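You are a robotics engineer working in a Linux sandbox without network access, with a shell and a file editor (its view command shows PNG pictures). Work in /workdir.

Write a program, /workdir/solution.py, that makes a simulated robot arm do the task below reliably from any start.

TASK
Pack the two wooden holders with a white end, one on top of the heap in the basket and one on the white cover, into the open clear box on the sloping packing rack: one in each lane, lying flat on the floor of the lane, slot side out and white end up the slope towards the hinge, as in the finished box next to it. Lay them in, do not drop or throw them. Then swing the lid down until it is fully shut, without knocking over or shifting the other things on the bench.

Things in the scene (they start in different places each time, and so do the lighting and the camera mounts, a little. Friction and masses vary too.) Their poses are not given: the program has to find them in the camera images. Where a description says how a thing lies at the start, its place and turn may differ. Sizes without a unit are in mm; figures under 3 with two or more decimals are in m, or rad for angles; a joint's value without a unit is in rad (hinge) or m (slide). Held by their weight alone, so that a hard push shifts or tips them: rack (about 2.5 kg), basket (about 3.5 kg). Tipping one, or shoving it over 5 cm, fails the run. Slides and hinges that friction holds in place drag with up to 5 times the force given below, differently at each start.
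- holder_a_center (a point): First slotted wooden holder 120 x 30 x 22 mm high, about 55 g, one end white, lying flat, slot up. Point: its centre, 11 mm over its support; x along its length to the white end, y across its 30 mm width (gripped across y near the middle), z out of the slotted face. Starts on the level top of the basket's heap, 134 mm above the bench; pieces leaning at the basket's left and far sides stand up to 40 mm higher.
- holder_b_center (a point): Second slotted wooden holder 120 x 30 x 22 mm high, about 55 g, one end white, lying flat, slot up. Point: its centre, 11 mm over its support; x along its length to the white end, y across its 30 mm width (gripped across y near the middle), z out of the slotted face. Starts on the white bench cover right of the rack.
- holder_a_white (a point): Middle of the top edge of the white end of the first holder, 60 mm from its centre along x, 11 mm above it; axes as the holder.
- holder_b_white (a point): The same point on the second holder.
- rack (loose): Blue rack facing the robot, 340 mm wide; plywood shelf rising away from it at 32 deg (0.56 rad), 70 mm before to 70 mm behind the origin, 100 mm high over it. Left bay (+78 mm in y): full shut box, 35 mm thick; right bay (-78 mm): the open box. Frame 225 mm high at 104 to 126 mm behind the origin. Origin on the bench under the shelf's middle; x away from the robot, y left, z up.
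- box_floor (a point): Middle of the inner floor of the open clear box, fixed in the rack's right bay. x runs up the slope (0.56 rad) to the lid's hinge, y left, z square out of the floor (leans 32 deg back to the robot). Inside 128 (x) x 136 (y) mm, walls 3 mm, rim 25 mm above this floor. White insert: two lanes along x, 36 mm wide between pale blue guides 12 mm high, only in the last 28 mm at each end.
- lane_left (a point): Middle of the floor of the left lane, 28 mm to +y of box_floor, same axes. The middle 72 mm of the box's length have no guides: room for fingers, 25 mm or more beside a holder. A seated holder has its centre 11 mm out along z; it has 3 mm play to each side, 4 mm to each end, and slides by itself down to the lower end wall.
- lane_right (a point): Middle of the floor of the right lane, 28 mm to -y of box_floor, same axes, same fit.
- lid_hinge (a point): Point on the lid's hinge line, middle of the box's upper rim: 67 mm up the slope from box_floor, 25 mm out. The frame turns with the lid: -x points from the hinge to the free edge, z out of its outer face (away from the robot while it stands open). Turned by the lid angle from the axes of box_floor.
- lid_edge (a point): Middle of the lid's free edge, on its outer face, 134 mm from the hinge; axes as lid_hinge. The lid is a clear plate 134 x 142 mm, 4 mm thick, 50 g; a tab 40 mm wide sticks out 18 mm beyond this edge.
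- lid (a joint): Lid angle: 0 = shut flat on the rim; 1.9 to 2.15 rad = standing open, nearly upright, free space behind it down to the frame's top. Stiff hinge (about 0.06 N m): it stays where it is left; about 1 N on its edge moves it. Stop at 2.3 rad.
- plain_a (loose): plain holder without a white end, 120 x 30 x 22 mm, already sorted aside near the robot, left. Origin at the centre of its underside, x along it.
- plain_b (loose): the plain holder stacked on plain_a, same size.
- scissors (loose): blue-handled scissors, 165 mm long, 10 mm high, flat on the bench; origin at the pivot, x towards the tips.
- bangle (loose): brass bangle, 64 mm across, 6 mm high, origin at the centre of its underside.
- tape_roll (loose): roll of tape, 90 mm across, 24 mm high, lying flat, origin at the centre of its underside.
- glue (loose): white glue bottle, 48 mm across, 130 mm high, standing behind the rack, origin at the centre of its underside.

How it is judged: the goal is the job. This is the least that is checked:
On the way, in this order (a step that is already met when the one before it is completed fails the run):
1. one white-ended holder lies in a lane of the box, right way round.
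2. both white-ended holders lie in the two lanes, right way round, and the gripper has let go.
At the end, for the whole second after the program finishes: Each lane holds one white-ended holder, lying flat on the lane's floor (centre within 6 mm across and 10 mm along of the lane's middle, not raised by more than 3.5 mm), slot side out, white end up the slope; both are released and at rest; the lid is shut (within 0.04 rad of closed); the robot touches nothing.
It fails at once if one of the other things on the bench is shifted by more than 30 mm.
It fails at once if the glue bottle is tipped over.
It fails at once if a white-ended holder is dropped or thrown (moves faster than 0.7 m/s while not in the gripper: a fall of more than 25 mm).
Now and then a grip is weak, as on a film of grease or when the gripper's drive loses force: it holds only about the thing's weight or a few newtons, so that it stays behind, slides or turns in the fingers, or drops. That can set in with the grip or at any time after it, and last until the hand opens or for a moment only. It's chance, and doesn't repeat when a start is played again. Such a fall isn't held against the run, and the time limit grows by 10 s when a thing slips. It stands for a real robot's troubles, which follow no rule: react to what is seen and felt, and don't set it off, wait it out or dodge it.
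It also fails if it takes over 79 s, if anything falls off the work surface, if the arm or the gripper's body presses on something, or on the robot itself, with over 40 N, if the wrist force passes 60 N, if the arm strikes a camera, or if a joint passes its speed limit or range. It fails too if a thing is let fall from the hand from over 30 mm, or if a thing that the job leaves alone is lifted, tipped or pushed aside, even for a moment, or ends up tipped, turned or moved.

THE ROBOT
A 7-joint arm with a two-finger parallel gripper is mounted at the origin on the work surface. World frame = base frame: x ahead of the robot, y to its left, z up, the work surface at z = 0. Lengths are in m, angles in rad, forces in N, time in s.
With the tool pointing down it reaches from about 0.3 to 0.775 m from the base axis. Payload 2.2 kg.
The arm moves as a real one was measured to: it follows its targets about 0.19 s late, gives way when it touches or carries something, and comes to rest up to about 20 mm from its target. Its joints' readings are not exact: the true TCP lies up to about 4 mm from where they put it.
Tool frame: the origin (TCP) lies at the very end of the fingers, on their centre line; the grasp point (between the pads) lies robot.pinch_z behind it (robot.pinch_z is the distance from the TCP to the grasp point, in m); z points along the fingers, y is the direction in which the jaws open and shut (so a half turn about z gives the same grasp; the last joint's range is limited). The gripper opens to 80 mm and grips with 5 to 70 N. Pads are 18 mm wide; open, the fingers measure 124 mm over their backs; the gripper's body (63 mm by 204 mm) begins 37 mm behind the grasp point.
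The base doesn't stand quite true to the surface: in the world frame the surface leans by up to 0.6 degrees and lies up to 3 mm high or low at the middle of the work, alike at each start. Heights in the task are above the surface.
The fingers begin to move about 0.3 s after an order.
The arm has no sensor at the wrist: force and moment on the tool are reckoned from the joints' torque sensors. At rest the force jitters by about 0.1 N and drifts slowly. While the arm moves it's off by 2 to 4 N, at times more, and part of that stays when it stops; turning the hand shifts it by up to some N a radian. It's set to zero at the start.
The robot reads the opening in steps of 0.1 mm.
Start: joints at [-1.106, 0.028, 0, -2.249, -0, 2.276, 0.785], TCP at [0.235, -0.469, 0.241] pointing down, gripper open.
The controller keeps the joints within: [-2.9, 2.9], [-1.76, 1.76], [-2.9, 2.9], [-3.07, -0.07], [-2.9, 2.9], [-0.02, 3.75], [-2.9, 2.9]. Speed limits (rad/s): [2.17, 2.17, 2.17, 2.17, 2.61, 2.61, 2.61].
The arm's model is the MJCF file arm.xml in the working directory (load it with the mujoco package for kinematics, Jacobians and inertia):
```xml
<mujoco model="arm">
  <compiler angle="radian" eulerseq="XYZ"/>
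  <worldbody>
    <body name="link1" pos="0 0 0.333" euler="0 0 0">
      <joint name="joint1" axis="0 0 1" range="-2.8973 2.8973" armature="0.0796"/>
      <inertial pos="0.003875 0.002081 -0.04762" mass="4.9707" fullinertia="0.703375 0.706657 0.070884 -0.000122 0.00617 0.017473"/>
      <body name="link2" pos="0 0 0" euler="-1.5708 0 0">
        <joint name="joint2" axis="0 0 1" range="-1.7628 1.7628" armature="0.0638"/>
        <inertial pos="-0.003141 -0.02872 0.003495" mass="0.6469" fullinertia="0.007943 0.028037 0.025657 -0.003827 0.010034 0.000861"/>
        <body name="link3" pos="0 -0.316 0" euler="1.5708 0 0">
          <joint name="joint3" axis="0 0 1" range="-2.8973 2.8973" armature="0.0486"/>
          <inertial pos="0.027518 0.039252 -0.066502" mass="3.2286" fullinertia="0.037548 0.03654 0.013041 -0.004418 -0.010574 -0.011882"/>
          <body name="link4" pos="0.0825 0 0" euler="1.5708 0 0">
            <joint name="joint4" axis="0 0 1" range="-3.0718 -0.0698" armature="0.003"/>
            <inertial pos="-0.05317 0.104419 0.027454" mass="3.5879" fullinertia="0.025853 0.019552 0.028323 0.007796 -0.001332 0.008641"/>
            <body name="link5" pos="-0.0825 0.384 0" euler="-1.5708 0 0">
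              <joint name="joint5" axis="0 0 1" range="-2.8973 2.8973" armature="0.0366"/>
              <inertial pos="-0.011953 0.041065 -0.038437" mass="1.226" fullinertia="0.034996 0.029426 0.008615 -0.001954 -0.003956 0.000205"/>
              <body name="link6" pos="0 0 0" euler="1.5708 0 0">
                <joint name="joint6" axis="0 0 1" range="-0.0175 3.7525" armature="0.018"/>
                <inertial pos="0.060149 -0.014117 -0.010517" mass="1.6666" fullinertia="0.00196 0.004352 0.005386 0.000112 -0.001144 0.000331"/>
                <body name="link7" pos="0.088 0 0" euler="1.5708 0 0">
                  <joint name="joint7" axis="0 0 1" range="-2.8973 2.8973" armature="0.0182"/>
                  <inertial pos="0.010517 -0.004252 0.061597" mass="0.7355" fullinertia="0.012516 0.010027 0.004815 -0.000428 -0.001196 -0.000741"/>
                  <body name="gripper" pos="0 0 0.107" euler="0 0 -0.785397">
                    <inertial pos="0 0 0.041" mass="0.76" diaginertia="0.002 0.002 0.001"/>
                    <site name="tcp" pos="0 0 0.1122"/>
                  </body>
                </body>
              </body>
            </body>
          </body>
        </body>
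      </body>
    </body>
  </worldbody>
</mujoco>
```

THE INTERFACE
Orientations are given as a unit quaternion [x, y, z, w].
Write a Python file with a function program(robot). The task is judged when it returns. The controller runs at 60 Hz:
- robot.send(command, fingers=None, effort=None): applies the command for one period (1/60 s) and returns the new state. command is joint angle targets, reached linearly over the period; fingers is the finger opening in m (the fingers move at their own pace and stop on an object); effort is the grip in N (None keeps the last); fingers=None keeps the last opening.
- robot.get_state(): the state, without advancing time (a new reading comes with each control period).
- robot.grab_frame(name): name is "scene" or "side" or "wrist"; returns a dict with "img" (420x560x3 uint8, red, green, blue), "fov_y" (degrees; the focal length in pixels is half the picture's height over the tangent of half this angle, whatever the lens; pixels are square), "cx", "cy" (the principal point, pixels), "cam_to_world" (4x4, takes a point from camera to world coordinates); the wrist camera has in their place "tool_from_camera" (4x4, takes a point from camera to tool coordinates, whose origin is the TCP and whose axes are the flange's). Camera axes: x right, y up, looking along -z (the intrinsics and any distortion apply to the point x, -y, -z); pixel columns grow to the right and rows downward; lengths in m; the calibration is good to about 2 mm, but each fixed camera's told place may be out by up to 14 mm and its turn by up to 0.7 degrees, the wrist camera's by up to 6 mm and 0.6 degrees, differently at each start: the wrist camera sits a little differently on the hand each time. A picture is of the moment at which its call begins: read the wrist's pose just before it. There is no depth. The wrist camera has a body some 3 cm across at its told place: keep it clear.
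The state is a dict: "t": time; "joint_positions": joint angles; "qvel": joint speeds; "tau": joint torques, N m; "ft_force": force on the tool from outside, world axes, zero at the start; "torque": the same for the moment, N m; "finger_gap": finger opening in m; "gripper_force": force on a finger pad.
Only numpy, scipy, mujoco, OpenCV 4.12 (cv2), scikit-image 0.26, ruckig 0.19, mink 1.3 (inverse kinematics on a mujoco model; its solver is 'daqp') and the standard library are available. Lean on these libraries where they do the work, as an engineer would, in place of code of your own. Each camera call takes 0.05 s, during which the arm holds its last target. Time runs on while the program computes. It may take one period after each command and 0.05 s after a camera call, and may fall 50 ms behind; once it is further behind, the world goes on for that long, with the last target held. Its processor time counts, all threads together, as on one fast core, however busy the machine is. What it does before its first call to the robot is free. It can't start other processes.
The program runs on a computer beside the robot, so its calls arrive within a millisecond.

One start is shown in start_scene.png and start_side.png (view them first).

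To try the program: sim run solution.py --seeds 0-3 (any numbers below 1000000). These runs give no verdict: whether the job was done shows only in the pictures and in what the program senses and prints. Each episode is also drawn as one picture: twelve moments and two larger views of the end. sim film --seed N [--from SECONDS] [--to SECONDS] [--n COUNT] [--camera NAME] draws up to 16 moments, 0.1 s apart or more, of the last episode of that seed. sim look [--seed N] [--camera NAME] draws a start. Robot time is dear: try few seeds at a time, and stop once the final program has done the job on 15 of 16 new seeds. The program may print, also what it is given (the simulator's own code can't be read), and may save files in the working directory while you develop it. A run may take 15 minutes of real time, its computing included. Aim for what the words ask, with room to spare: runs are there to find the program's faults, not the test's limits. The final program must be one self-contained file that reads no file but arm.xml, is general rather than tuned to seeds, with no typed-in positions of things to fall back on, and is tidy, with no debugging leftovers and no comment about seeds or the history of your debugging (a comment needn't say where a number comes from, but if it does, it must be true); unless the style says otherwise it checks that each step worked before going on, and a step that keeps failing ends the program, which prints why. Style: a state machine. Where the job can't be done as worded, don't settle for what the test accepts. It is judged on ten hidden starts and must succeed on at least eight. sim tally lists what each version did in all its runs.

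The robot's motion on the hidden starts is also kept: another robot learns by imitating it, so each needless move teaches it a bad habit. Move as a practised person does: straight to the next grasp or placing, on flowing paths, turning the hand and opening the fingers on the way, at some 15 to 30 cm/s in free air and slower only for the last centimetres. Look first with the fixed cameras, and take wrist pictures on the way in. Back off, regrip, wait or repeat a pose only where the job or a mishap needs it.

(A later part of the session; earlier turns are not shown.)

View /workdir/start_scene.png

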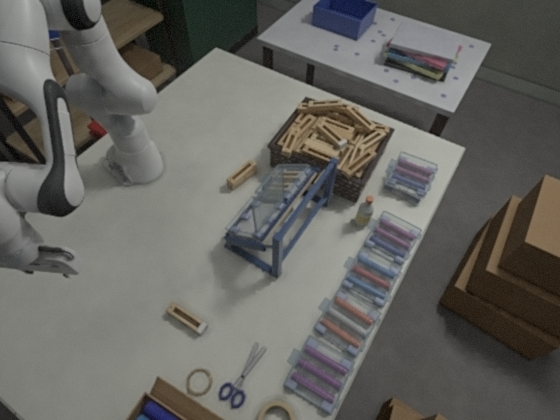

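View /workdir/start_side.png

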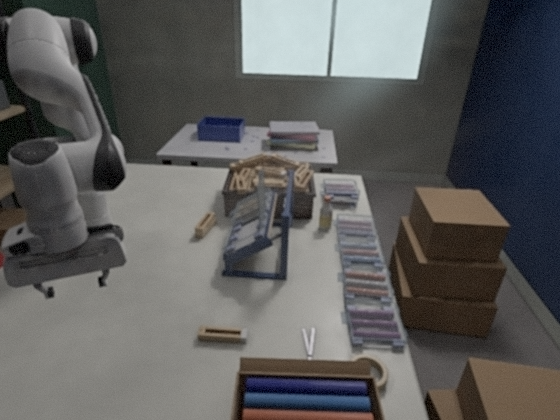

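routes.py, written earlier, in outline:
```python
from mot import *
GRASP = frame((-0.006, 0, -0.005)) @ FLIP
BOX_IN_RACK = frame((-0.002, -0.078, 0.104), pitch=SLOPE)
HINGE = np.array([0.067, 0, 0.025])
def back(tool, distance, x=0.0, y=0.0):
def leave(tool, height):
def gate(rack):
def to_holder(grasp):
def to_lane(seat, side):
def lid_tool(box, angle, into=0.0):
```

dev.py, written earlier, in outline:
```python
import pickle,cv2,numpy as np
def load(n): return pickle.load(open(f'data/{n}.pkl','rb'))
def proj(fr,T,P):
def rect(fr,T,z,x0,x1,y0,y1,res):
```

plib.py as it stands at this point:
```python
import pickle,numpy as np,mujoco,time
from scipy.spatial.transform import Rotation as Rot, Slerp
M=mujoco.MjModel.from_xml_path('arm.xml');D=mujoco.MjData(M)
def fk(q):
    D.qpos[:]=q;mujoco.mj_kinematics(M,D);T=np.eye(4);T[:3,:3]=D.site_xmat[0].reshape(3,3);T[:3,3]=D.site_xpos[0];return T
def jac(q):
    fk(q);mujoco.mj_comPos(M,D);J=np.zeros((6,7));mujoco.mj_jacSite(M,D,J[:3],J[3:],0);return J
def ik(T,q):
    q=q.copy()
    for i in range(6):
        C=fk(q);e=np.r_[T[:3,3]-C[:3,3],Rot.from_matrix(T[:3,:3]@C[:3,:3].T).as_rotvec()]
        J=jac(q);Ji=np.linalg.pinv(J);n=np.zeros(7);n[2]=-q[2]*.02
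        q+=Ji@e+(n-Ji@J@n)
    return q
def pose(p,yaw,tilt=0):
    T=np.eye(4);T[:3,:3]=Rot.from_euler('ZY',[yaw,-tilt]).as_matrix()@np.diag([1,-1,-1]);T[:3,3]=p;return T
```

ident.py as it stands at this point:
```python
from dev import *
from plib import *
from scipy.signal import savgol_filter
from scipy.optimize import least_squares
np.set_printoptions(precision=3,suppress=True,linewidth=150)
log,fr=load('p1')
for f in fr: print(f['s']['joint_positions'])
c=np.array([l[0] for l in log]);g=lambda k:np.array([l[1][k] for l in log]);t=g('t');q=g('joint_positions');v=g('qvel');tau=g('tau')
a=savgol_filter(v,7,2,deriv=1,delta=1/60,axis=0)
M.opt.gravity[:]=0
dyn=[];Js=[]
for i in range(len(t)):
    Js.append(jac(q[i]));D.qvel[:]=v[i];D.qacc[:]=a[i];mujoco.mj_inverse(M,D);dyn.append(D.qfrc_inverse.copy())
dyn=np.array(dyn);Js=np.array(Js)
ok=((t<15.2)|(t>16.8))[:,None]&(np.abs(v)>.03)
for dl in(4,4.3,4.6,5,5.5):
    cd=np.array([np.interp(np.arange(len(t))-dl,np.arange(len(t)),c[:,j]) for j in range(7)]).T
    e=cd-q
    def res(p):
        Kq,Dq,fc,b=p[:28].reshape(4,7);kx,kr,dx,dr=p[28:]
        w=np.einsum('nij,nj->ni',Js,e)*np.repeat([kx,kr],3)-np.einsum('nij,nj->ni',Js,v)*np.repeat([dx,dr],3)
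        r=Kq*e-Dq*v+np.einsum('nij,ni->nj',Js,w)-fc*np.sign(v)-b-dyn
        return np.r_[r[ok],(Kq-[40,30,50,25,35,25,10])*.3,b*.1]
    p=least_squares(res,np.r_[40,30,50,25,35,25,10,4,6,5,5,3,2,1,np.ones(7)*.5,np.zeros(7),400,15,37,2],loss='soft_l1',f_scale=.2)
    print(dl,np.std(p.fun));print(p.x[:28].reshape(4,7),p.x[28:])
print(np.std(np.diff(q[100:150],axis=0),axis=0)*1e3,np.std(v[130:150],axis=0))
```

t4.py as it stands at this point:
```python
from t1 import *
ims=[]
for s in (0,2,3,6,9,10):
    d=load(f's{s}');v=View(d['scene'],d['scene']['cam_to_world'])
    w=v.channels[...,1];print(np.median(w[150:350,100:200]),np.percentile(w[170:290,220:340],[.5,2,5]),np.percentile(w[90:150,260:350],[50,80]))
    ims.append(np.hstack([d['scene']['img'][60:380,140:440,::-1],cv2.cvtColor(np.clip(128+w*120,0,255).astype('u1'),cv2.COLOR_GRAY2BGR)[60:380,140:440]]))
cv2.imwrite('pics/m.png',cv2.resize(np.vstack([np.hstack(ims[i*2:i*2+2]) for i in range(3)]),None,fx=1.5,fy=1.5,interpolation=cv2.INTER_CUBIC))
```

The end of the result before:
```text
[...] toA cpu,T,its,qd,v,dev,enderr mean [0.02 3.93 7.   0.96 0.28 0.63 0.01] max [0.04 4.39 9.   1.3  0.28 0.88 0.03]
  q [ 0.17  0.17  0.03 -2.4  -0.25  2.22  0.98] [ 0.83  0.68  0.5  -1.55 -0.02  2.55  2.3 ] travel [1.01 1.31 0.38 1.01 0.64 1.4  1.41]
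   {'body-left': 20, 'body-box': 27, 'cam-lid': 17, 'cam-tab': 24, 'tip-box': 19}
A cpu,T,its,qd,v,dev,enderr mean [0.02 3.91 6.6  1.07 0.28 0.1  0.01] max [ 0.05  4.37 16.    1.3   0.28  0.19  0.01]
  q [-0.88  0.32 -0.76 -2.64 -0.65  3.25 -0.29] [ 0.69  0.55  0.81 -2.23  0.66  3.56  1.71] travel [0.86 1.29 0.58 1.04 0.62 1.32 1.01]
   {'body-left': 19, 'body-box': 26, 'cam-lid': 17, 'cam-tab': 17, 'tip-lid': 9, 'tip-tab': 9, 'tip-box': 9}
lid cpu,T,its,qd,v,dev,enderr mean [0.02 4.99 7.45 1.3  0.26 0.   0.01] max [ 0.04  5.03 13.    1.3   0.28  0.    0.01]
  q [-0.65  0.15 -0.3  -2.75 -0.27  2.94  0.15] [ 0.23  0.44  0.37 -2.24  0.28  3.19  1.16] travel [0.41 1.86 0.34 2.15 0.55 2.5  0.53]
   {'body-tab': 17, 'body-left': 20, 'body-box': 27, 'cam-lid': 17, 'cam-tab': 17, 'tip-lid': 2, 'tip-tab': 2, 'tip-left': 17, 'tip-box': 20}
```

```bash
cd /workdir; cat > job.py <<'E'
from routes import *

OPEN, AJAR, GRIP_FORCE = 0.056, 0.041, 30.0


class Failure(Exception):
    """The job cannot go on."""


class Slip(Exception):
    """The holder has left the fingers."""


class Bump(Exception):
    """The hand has met something unexpected."""


def distance(A, B):
    return np.linalg.norm(A[:3, 3] - B[:3, 3])


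def best_pose(view, T, outline, reach, *axes):
    poses = T @ nudge(grid(*axes))
    return poses[np.argmax(outline_score(view, poses, outline, reach))]


def calibrate_wrist(shot, gap):
    """The wrist camera's true pose in the tool frame, from where it sees the finger pads."""
    view, outline, shifts = View(shot, np.array(shot["tool_from_camera"])), pad_outline(gap), span(0.009, 0.0015)
    T = best_pose(view, np.eye(4), outline, 0.001, shifts, shifts, shifts, [0], [0], [0])
    T, share, _ = fit_outline(view, T, outline, np.eye(4), np.array([0.01] * 3 + [0.002, 0.002, 0.006]), (5, 3, 3))
    log('calib', share, (np.linalg.inv(T) @ view.pose - view.pose)[:3, 3] * 1e3)
    return np.linalg.inv(T) @ view.pose if share > 0.6 else view.pose


HOLDER_OUTLINE = holder_outline()


class Job:
    def __init__(self, robot):
        self.robot = robot
        self.arm = Arm(robot, Kinematics())
        self.holding = False
        self.force = np.zeros(3)
        self.departure = []

    def run(self):
        state = self.survey
        while state:
            log('STATE', state.__name__)
            state = state()

    def tick(self, held=0):
        self.arm.tick(held)
        self.force += 0.3 * (self.arm.state["ft_force"] - self.force)
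        if self.holding and self.arm.state["finger_gap"] < 0.026:
            raise Slip
        if np.linalg.norm(self.force) > 25:
            raise Bump

    def move_until(self, done=lambda: False):
        while not done():
            if self.arm.time_left <= 0:
                return False
            self.tick()
        return True

    def wait_until(self, done, seconds):
        for _ in range(round(seconds / TICK)):
            if done():
                return True
            self.tick()
        return False

    def wrist_view(self):
        self.tick(held=3)
        tool, gap = self.arm.pose, self.arm.state["finger_gap"]
        view = View(self.robot.grab_frame("wrist"), tool @ self.camera)
        for s in (-1, 1):
            view.hide(tool, np.vstack([corners((-0.01, s * gap / 2, -0.017), (0.01, s * (gap / 2 + 0.015), 0)),
                                       corners((-0.012, s * (gap / 2 + 0.012), -0.046), (0.012, s * (gap / 2 + 0.028), -0.045))]))
        view.hide(tool, corners((-0.03, -0.1, -0.06), (0.015, 0.1, -0.046)))
        return view, tool

    def survey(self):
        scene, wrist = self.robot.grab_frame("scene"), self.robot.grab_frame("wrist")
        self.camera = calibrate_wrist(wrist, self.arm.state["finger_gap"])
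        view = View(scene, np.array(scene["cam_to_world"]))
        self.rack, score = find_rack(view)
        self.box, self.box_seen = self.rack @ BOX_IN_RACK, False
        along = np.arange(-0.35, 0.2, 0.006)
        b, score_b, _ = find_holder(view, apply(self.rack, grid(along, np.arange(-0.58, -0.16, 0.006), [0]))[:, :2], 0)
        a, score_a, _ = find_holder(view, apply(self.rack, grid(along, np.arange(0.2, 0.62, 0.005), [0]))[:, :2], HEAP, True)
        log('survey', score, score_b, score_a, show(self.rack), show(b), show(a))
        self.todo = [(b, -1), (a, 1)]
        return self.next_holder

    def next_holder(self):
        self.holder, self.side = self.todo.pop(0)
        return self.reach

    def see_holder(self, view, known):
        T = self.holder
        if not known:
            cap = apply(T, [(0.053, 0, 0)])[0, :2]
            T, score, _ = find_holder(view, cap + grid(span(0.04, 0.004), span(0.04, 0.004)), T[2, 3] - TOP)
            log('  find', score)
            if score < 0.4:
                return None
        T = best_pose(view, T, HOLDER_OUTLINE, 0.002, span(0.006, 0.002), span(0.003, 0.0015), span(0.008, 0.008), [0], [0], span(0.03, 0.03))
        level = frame(T[:3, 3], heading(T))
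        T, share, total = fit_outline(view, T, HOLDER_OUTLINE, level, np.array([0.01, 0.01, 0.01, 0.005, 0.005, 0.1]), (5, 4, 3, 3))
        log('  holder', share, total, show(T))
        return T if share > 0.6 and total > 0.45 else None

    def reach(self):
        arm, known = self.arm, False
        grasp = self.holder @ GRASP
        arm.go(self.departure + to_holder(grasp))
        if self.departure:
            self.move_until(lambda: distance(arm.pose, self.seat) > 0.045)
            self.inspect()
        arm.fingers = OPEN
        for away in (0.2, 0.14, 0.075):
            self.move_until(lambda: distance(arm.pose, grasp) < away)
            seen = self.see_holder(self.wrist_view()[0], known)
            if seen is not None:
                self.holder, known = frame(seen[:3, 3], heading(seen)), True
                arm.steer(self.holder @ GRASP @ np.linalg.inv(grasp))
                grasp = self.holder @ GRASP
            elif not known and away < 0.2:
                raise Failure("no holder")
        self.move_until(lambda: arm.time_left < 0.4)
        return self.grip

    def inspect(self):
        view, _ = self.wrist_view()
        lane = self.lane
        T = best_pose(view, lane, HOLDER_OUTLINE, 0.002, span(0.008, 0.002), span(0.0045, 0.0015), [0, 0.006, 0.012], [0], [0], span(0.03, 0.03))
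        T, share, total = fit_outline(view, T, HOLDER_OUTLINE, lane, np.array([0.01, 0.01, 0.01, 0.01, 0.05, 0.05]), (5, 4, 3, 3))
        log('  seated', share, total, offset(lane, T) * 1e3)

    def grip(self):
        arm = self.arm
        arm.fingers, arm.effort = 0.0, GRIP_FORCE
        self.wait_until(lambda: arm.state["gripper_force"] > 0.5 * GRIP_FORCE, 1.2)
        log('  grip', arm.state["finger_gap"], arm.state["gripper_force"], self.force, offset(self.holder @ GRASP, arm.pose) * 1e3)
        self.holding = True
        self.held = np.linalg.inv(GRASP)
        return self.carry

    def see_held(self, view, tool):
        T = best_pose(view, tool @ self.held, HOLDER_OUTLINE, 0.0015, span(0.0075, 0.0015), span(0.001, 0.001), span(0.004, 0.002), [0], [0], [0])
        T, share, total = fit_outline(view, T, HOLDER_OUTLINE, tool @ self.held, np.array([0.005, 0.001, 0.003, 0.002, 0.03, 0.01]))
        log('  held', share, total, offset(tool @ np.linalg.inv(GRASP), T) * 1e3, self.arm.state["gripper_force"])
        return np.linalg.inv(tool) @ T if share > 0.6 else None

    def see_box(self, view):
        outline = guide_outline((np.linalg.inv(self.box) @ view.pose)[:3, 3])
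        T, sigma = self.box, np.array([0.002, 0.002, 0.002, 0.003, 0.003, 0.005])
        if not self.box_seen:
            T = best_pose(view, T, outline[::2], 0.005, span(0.04, 0.005), span(0.04, 0.005), span(0.012, 0.012), [0], [0], [0])
            T = best_pose(view, T, outline[::2], 0.003, span(0.005, 0.0025), span(0.005, 0.0025), span(0.01, 0.005), [0], [0], span(0.06, 0.03))
            sigma = np.array([0.02, 0.02, 0.02, 0.003, 0.003, 0.05])
        T, share, total = fit_outline(view, T, outline, frame(T[:3, 3], heading(T), SLOPE), sigma, (6, 4, 3, 3))
        log('  box', share, total, show(T), offset(self.box, T) * 1e3)
        return T if share > 0.65 and total > (0.2 if self.box_seen else 0.4) else None

    def aim(self):
        self.lane = self.box @ frame((0, self.side * LANE_Y, TOP))
        self.seat = self.lane @ frame((0, 0, -0.001)) @ np.linalg.inv(self.held)

    def carry(self):
        arm = self.arm
        self.aim()
        start = arm.lead_pose
        if self.side < 0:
            arm.go(leave(start, 0.17) + to_lane(self.seat, -1), SLOW)
        else:
            arm.go(leave(start, 0.12) + gate(self.rack) + to_lane(self.seat, 0.5), SLOW)
        self.move_until(lambda: distance(arm.pose, start) > 0.02)
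        self.see_held(*self.wrist_view())
        for away in (0.19, 0.15, 0.11, 0.075, 0.045):
            self.move_until(lambda: distance(arm.pose, self.seat) < away)
            view, tool = self.wrist_view()
            held = self.see_held(view, tool)
            if held is not None:
                self.held = held
            view.hide(tool @ self.held, corners(-HOLDER / 2 - 0.001, HOLDER / 2 + 0.001))
            box = self.see_box(view)
            if box is not None:
                self.box, self.box_seen = box, True
                self.rack = box @ np.linalg.inv(BOX_IN_RACK)
            elif not self.box_seen and away < 0.12:
                raise Failure("no box")
            seat = self.seat
            self.aim()
            arm.steer(self.seat @ np.linalg.inv(seat))
        return self.lower

    def press(self, limit, near):
        arm, normal = self.arm, self.box[:3, 2]
        self.move_until(near)
        before = self.force @ normal
        touched = self.move_until(lambda: self.force @ normal - before > limit)
        log('  press', touched, self.force @ normal - before)
        return touched

    def lower(self):
        arm = self.arm
        self.press(7, lambda: distance(arm.pose, self.seat) < 0.03)
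        arm.halt()
        log('  at', offset(self.lane, arm.pose @ self.held) * 1e3)
        return self.release

    def release(self):
        arm = self.arm
        self.holding = False
        arm.fingers = AJAR
        self.wait_until(lambda: arm.state["finger_gap"] > 0.032, 1.0)
        if self.todo:
            self.departure = leave(arm.lead_pose, 0.12) + gate(self.rack)
            return self.next_holder
        return self.shut_lid

    def shut_lid(self):
        arm = self.arm
        arm.go(leave(arm.lead_pose, 0.11) + to_lid(self.rack, self.box), SLOW)
        self.move_until(lambda: distance(arm.pose, self.seat) > 0.045)
        self.inspect()
        arm.fingers, arm.effort = 0.0, 10.0
        shut = lid_tool(self.box, 0)
        self.move_until(lambda: arm.time_left < 2)
        self.press(7, lambda: distance(arm.pose, shut) < 0.02)
        log('  lid', offset(self.box, arm.pose)[:3] * 1e3, offset(self.box, shut)[:3] * 1e3)
        arm.go([(back(arm.lead_pose, 0.07), BRISK)])
        self.move_until()
        return None


def program(robot):
    try:
        Job(robot).run()
    except Failure as failure:
        print("Stopped:", failure)
E
cat > wrap.py <<'E'

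import pickle as _pk
np.set_printoptions(precision=2,suppress=True,linewidth=170)
_R=[None]
def log(*a):
    if _R[0]: print('%.2f'%_R[0].get_state()['t'],*[('%.3f'%x if isinstance(x,float) else x) for x in a])
def show(T): return np.r_[T[:3,3],Rotation.from_matrix(T[:3,:3]).as_euler('ZYX')].__mul__(1e3).round(1) if T is not None else None
class _Rec:
    def __init__(s,r): s.r=r;s.log=[];s.frames=[];s.pinch_z=r.pinch_z
    def get_state(s): return s.r.get_state()
    def send(s,c,f=None,e=None):
        st=s.r.send(c,f,e);s.log.append((np.array(c),st,f,_J[0].arm.references[1]));return st
    def grab_frame(s,n):
        st=s.r.get_state();f=s.r.grab_frame(n);s.frames.append((n,st,f));return f
_J=[None];_run=Job.run
def _r(s): _J[0]=s;return _run(s)
Job.run=_r
_program=program
def program(robot):
    r=_Rec(robot);_R[0]=r
    try: _program(r)
    except Exception as e:
        import traceback;log('EXC',traceback.format_exc())
        if isinstance(e,Slip):
            for i in range(60): r.send(r.log[-1][3])
            for n in('scene','side','wrist'): r.grab_frame(n)
    tag='%05d'%(int(r.frames[0][2]['cam_to_world'][0][3]*1e7)%100000);print('TAG',tag)
    _pk.dump((r.log,r.frames,getattr(_J[0],'camera',None)),open('data/run_%s.pkl'%tag,'wb'))
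E
cat > go.sh <<'E'
#!/bin/bash
cd /workdir
cat vis.py mot.py routes.py job.py wrap.py | grep -v -E '^from (vis|mot|routes) import' > dbg.py
sim run dbg.py --seeds $1 > log.txt
python - <<'P'
import re,os
for s,b in re.findall(r'seed (\d+):(.*?)(?=\nseed \d+:|\Z)',open('log.txt').read(),re.S):
    m=re.search(r'TAG (\d+)',b)
    if m and os.path.exists(f'data/run_{m[1]}.pkl'): os.replace(f'data/run_{m[1]}.pkl',f'data/r{s}.pkl')
    open(f'data/log{s}.txt','w').write(b)
P
E
chmod +x go.sh; time ./go.sh 1; cat log.txt
```

```text
seed 1: ran (22.01 s, 0.14 s of it while the program computed)
  peaks (forces smoothed over 0.04 s; joint_speed as a share of its limit): {'wrist_N': 8.75, 'joint_speed': 0.59}
  printed:
    0.00 STATE survey
    0.10 calib 1.000 [3.75 2.71 2.29]
    0.24 survey 0.71466106 0.89681906 0.62203664 [555.6 -16.8   0.  140.    0.    0. ] [ 508.5 -360.6   11.    30.     0.     0. ] [457.7 369.8 145.  130.9   0.    0. ]
    0.24 STATE next_holder
    0.24 STATE reach
    1.21   find 0.9228538
    1.21   holder 1.000 1.000 [ 493.6 -364.7   13.    34.     0.2   -0.1]
    1.48   holder 0.981 0.981 [ 494.3 -364.5   13.9   36.3    0.4    0.2]
    1.84   holder 1.000 1.000 [ 495.1 -363.7   13.4   37.9    1.2    0.1]
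    2.39 STATE grip
    3.01   grip 0.030 30.010 [ 0.27  5.34 -0.68] [ 0.23  0.06 -1.    0.9   1.93  0.77]
    3.01 STATE carry
    3.54   held 1.000 0.577 [-0.07 -0.32 -1.34  0.04 14.48  2.25] 30.000
    4.54   held 0.983 0.567 [-0.1  -0.18 -1.69  0.05 10.75  2.37] 29.999
    4.54   box 0.759 0.380 [ 560.  -100.8  108.4  127.1 -559.9    7.4] [ -2.21  -5.77   6.61   0.51   0.03 -10.96]
    4.79   held 1.000 0.577 [-0.12 -0.2  -1.77  0.07 11.11  3.2 ] 30.000
    4.79   box 0.838 0.620 [ 560.4 -100.3  108.1  132.3 -560.2    3.8] [-2.01 -5.34  6.06 -0.26 -0.21 -6.55]
    5.08   held 0.950 0.548 [-0.11 -0.25 -1.67  0.12  9.81  2.97] 30.000
    5.08   box 0.850 0.472 [ 560.6  -99.9  108.5  133.3 -559.9   -0.4] [ 0.43  0.37  0.26 -3.7   0.26  0.85]
    5.31   held 1.000 0.577 [-0.06 -0.32 -1.48  0.15  9.2   1.69] 29.999
    5.31   box 0.839 0.481 [ 561.3  -99.3  108.   134.9 -559.6   -0.6] [ 0.38  0.48 -0.87  0.61  0.34  1.36]
    5.61   held 1.000 0.577 [-0.01 -0.34 -1.43  0.17  6.67  0.76] 30.000
    5.61   box 0.791 0.315 [ 561.8  -99.1  107.4  134.8 -559.1   -0.2] [ 0.14  0.12 -0.82  0.44  0.47 -0.05]
    5.61 STATE lower
    6.39   press True 7.141
    6.39   at [ 1.27 -0.32  1.39 -4.14 -2.49  2.05]
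    6.39 STATE release
    6.76 STATE next_holder
    6.76 STATE reach
    7.36   seated 0.990 0.990 [-2.48 -0.68  1.53  1.64 -1.86 -2.93]
    9.01   find 0.937389
    9.01   holder 0.942 0.942 [455.4 364.9 152.7 139.7   0.6  -0. ]
    9.34   holder 0.990 0.990 [455.7 365.7 152.3 141.6   1.   -0.7]
    9.74   holder 0.971 0.971 [455.8 366.5 151.9 142.4   1.4  -0.4]
    10.29 STATE grip
    10.91   grip 0.030 30.008 [3.05 4.73 0.98] [ 0.47 -0.52 -0.98  1.45 -0.66 -0.74]
    10.91 STATE carry
    11.46   held 0.833 0.481 [-0.97 -0.5  -1.45  0.01  2.22  2.57] 29.997
    13.14   held 1.000 0.587 [-1.15 -0.32 -1.74 -0.04  4.58  1.  ] 29.997
    13.14   box 0.880 0.880 [ 561.8  -98.7  108.4  135.2 -559.9   -1.1] [ 0.61  0.43  0.88 -0.77 -0.79  0.33]
    13.32   held 0.984 0.577 [-1.19 -0.32 -1.63 -0.09  6.64  0.79] 29.996
    13.32   box 0.890 0.824 [ 561.8  -98.8  108.9  133.7 -560.1    0. ] [ 0.21 -0.04  0.36  0.35 -0.17 -1.28]
    13.59   held 0.984 0.577 [-1.12 -0.32 -1.63 -0.17  3.01  0.2 ] 29.996
    13.59   box 0.890 0.676 [ 562.   -99.   108.5  135.1 -559.2   -0.5] [-0.08 -0.31 -0.39  0.22  0.92  1.2 ]
    13.82   held 0.983 0.567 [-1.01 -0.31 -1.86 -0.25 -6.52 -0.45] 29.997
    13.82   box 0.862 0.519 [ 562.3  -98.8  108.5  135.5 -559.6   -0.5] [ 0.28  0.17 -0.12  0.25 -0.44  0.31]
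    14.09   held 0.984 0.577 [-1.03 -0.36 -1.53 -0.33 -3.13 -2.23] 29.997
    14.09   box 0.696 0.361 [ 562.3  -98.8  108.4  135.8 -559.7   -0.6] [ 0.03  0.06 -0.12  0.05 -0.09  0.31]
    14.09 STATE lower
    14.78   press True 8.207
    14.78   at [ 0.74 -0.11  1.04 -0.07 -1.1   0.61]
    14.78 STATE release
    15.14 STATE shut_lid
    15.84   seated 1.000 1.000 [-2.93 -0.54  0.43  0.91 10.11 -2.86]
    19.82   press True 8.448
    19.82   lid [-54.66  -0.4   29.94] [-55.     0.    31.31]
    TAG 20703
seed 1 drawn, picture: /workdir/pics/film_15_1.png
1 run

real	0m59.521s
user	0m0.070s
sys	0m0.031s
```

View /workdir/pics/film_15_1.png

```bash
cd /workdir; cat > show.py <<'E'
from dev import *
from plib import fk,Rot
import sys
log,frs,C=load('r'+sys.argv[1]);g=lambda k:np.array([l[1][k] for l in log]);t=g('t');q=g('joint_positions')
X=np.array([fk(x) for x in q]);R=np.array([fk(l[3]) for l in log]);p=X[:,:3,3]
e=np.einsum('nij,ni->nj',X[:,:3,:3],p-R[:,:3,3])*1e3
sp=np.linalg.norm(np.gradient(p,t,axis=0),axis=1)
plot([('xyz',t,list(p.T)),('speed',t,[sp]),('err tool mm',t,list(e.T)),('qvel',t,list(g('qvel').T)),('F',t,list(g('ft_force').T)),('gap,force',t,[g('finger_gap')*1e3,g('gripper_force')])],H=210)
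ims=[]
lo,hi=(float(sys.argv[2]),float(sys.argv[3])) if len(sys.argv)>2 else (0,99)
for n,s,f in frs:
    if lo<=s['t']<=hi:
        im=f['img'][...,::-1].copy();cv2.putText(im,'%.2f'%s['t'],(5,25),0,.8,(0,0,255),2);ims.append(im)
k=3 if len(ims)<10 else 4 if len(ims)<17 else 5
while len(ims)%k: ims.append(ims[0]*0)
m=np.vstack([np.hstack(ims[i:i+k]) for i in range(0,len(ims),k)]);cv2.imwrite('pics/m.png',cv2.resize(m,None,fx=1680/m.shape[1],fy=1680/m.shape[1],interpolation=cv2.INTER_AREA))
E
python show.py 1
```

View /workdir/pics/p.png

View /workdir/pics/m.png

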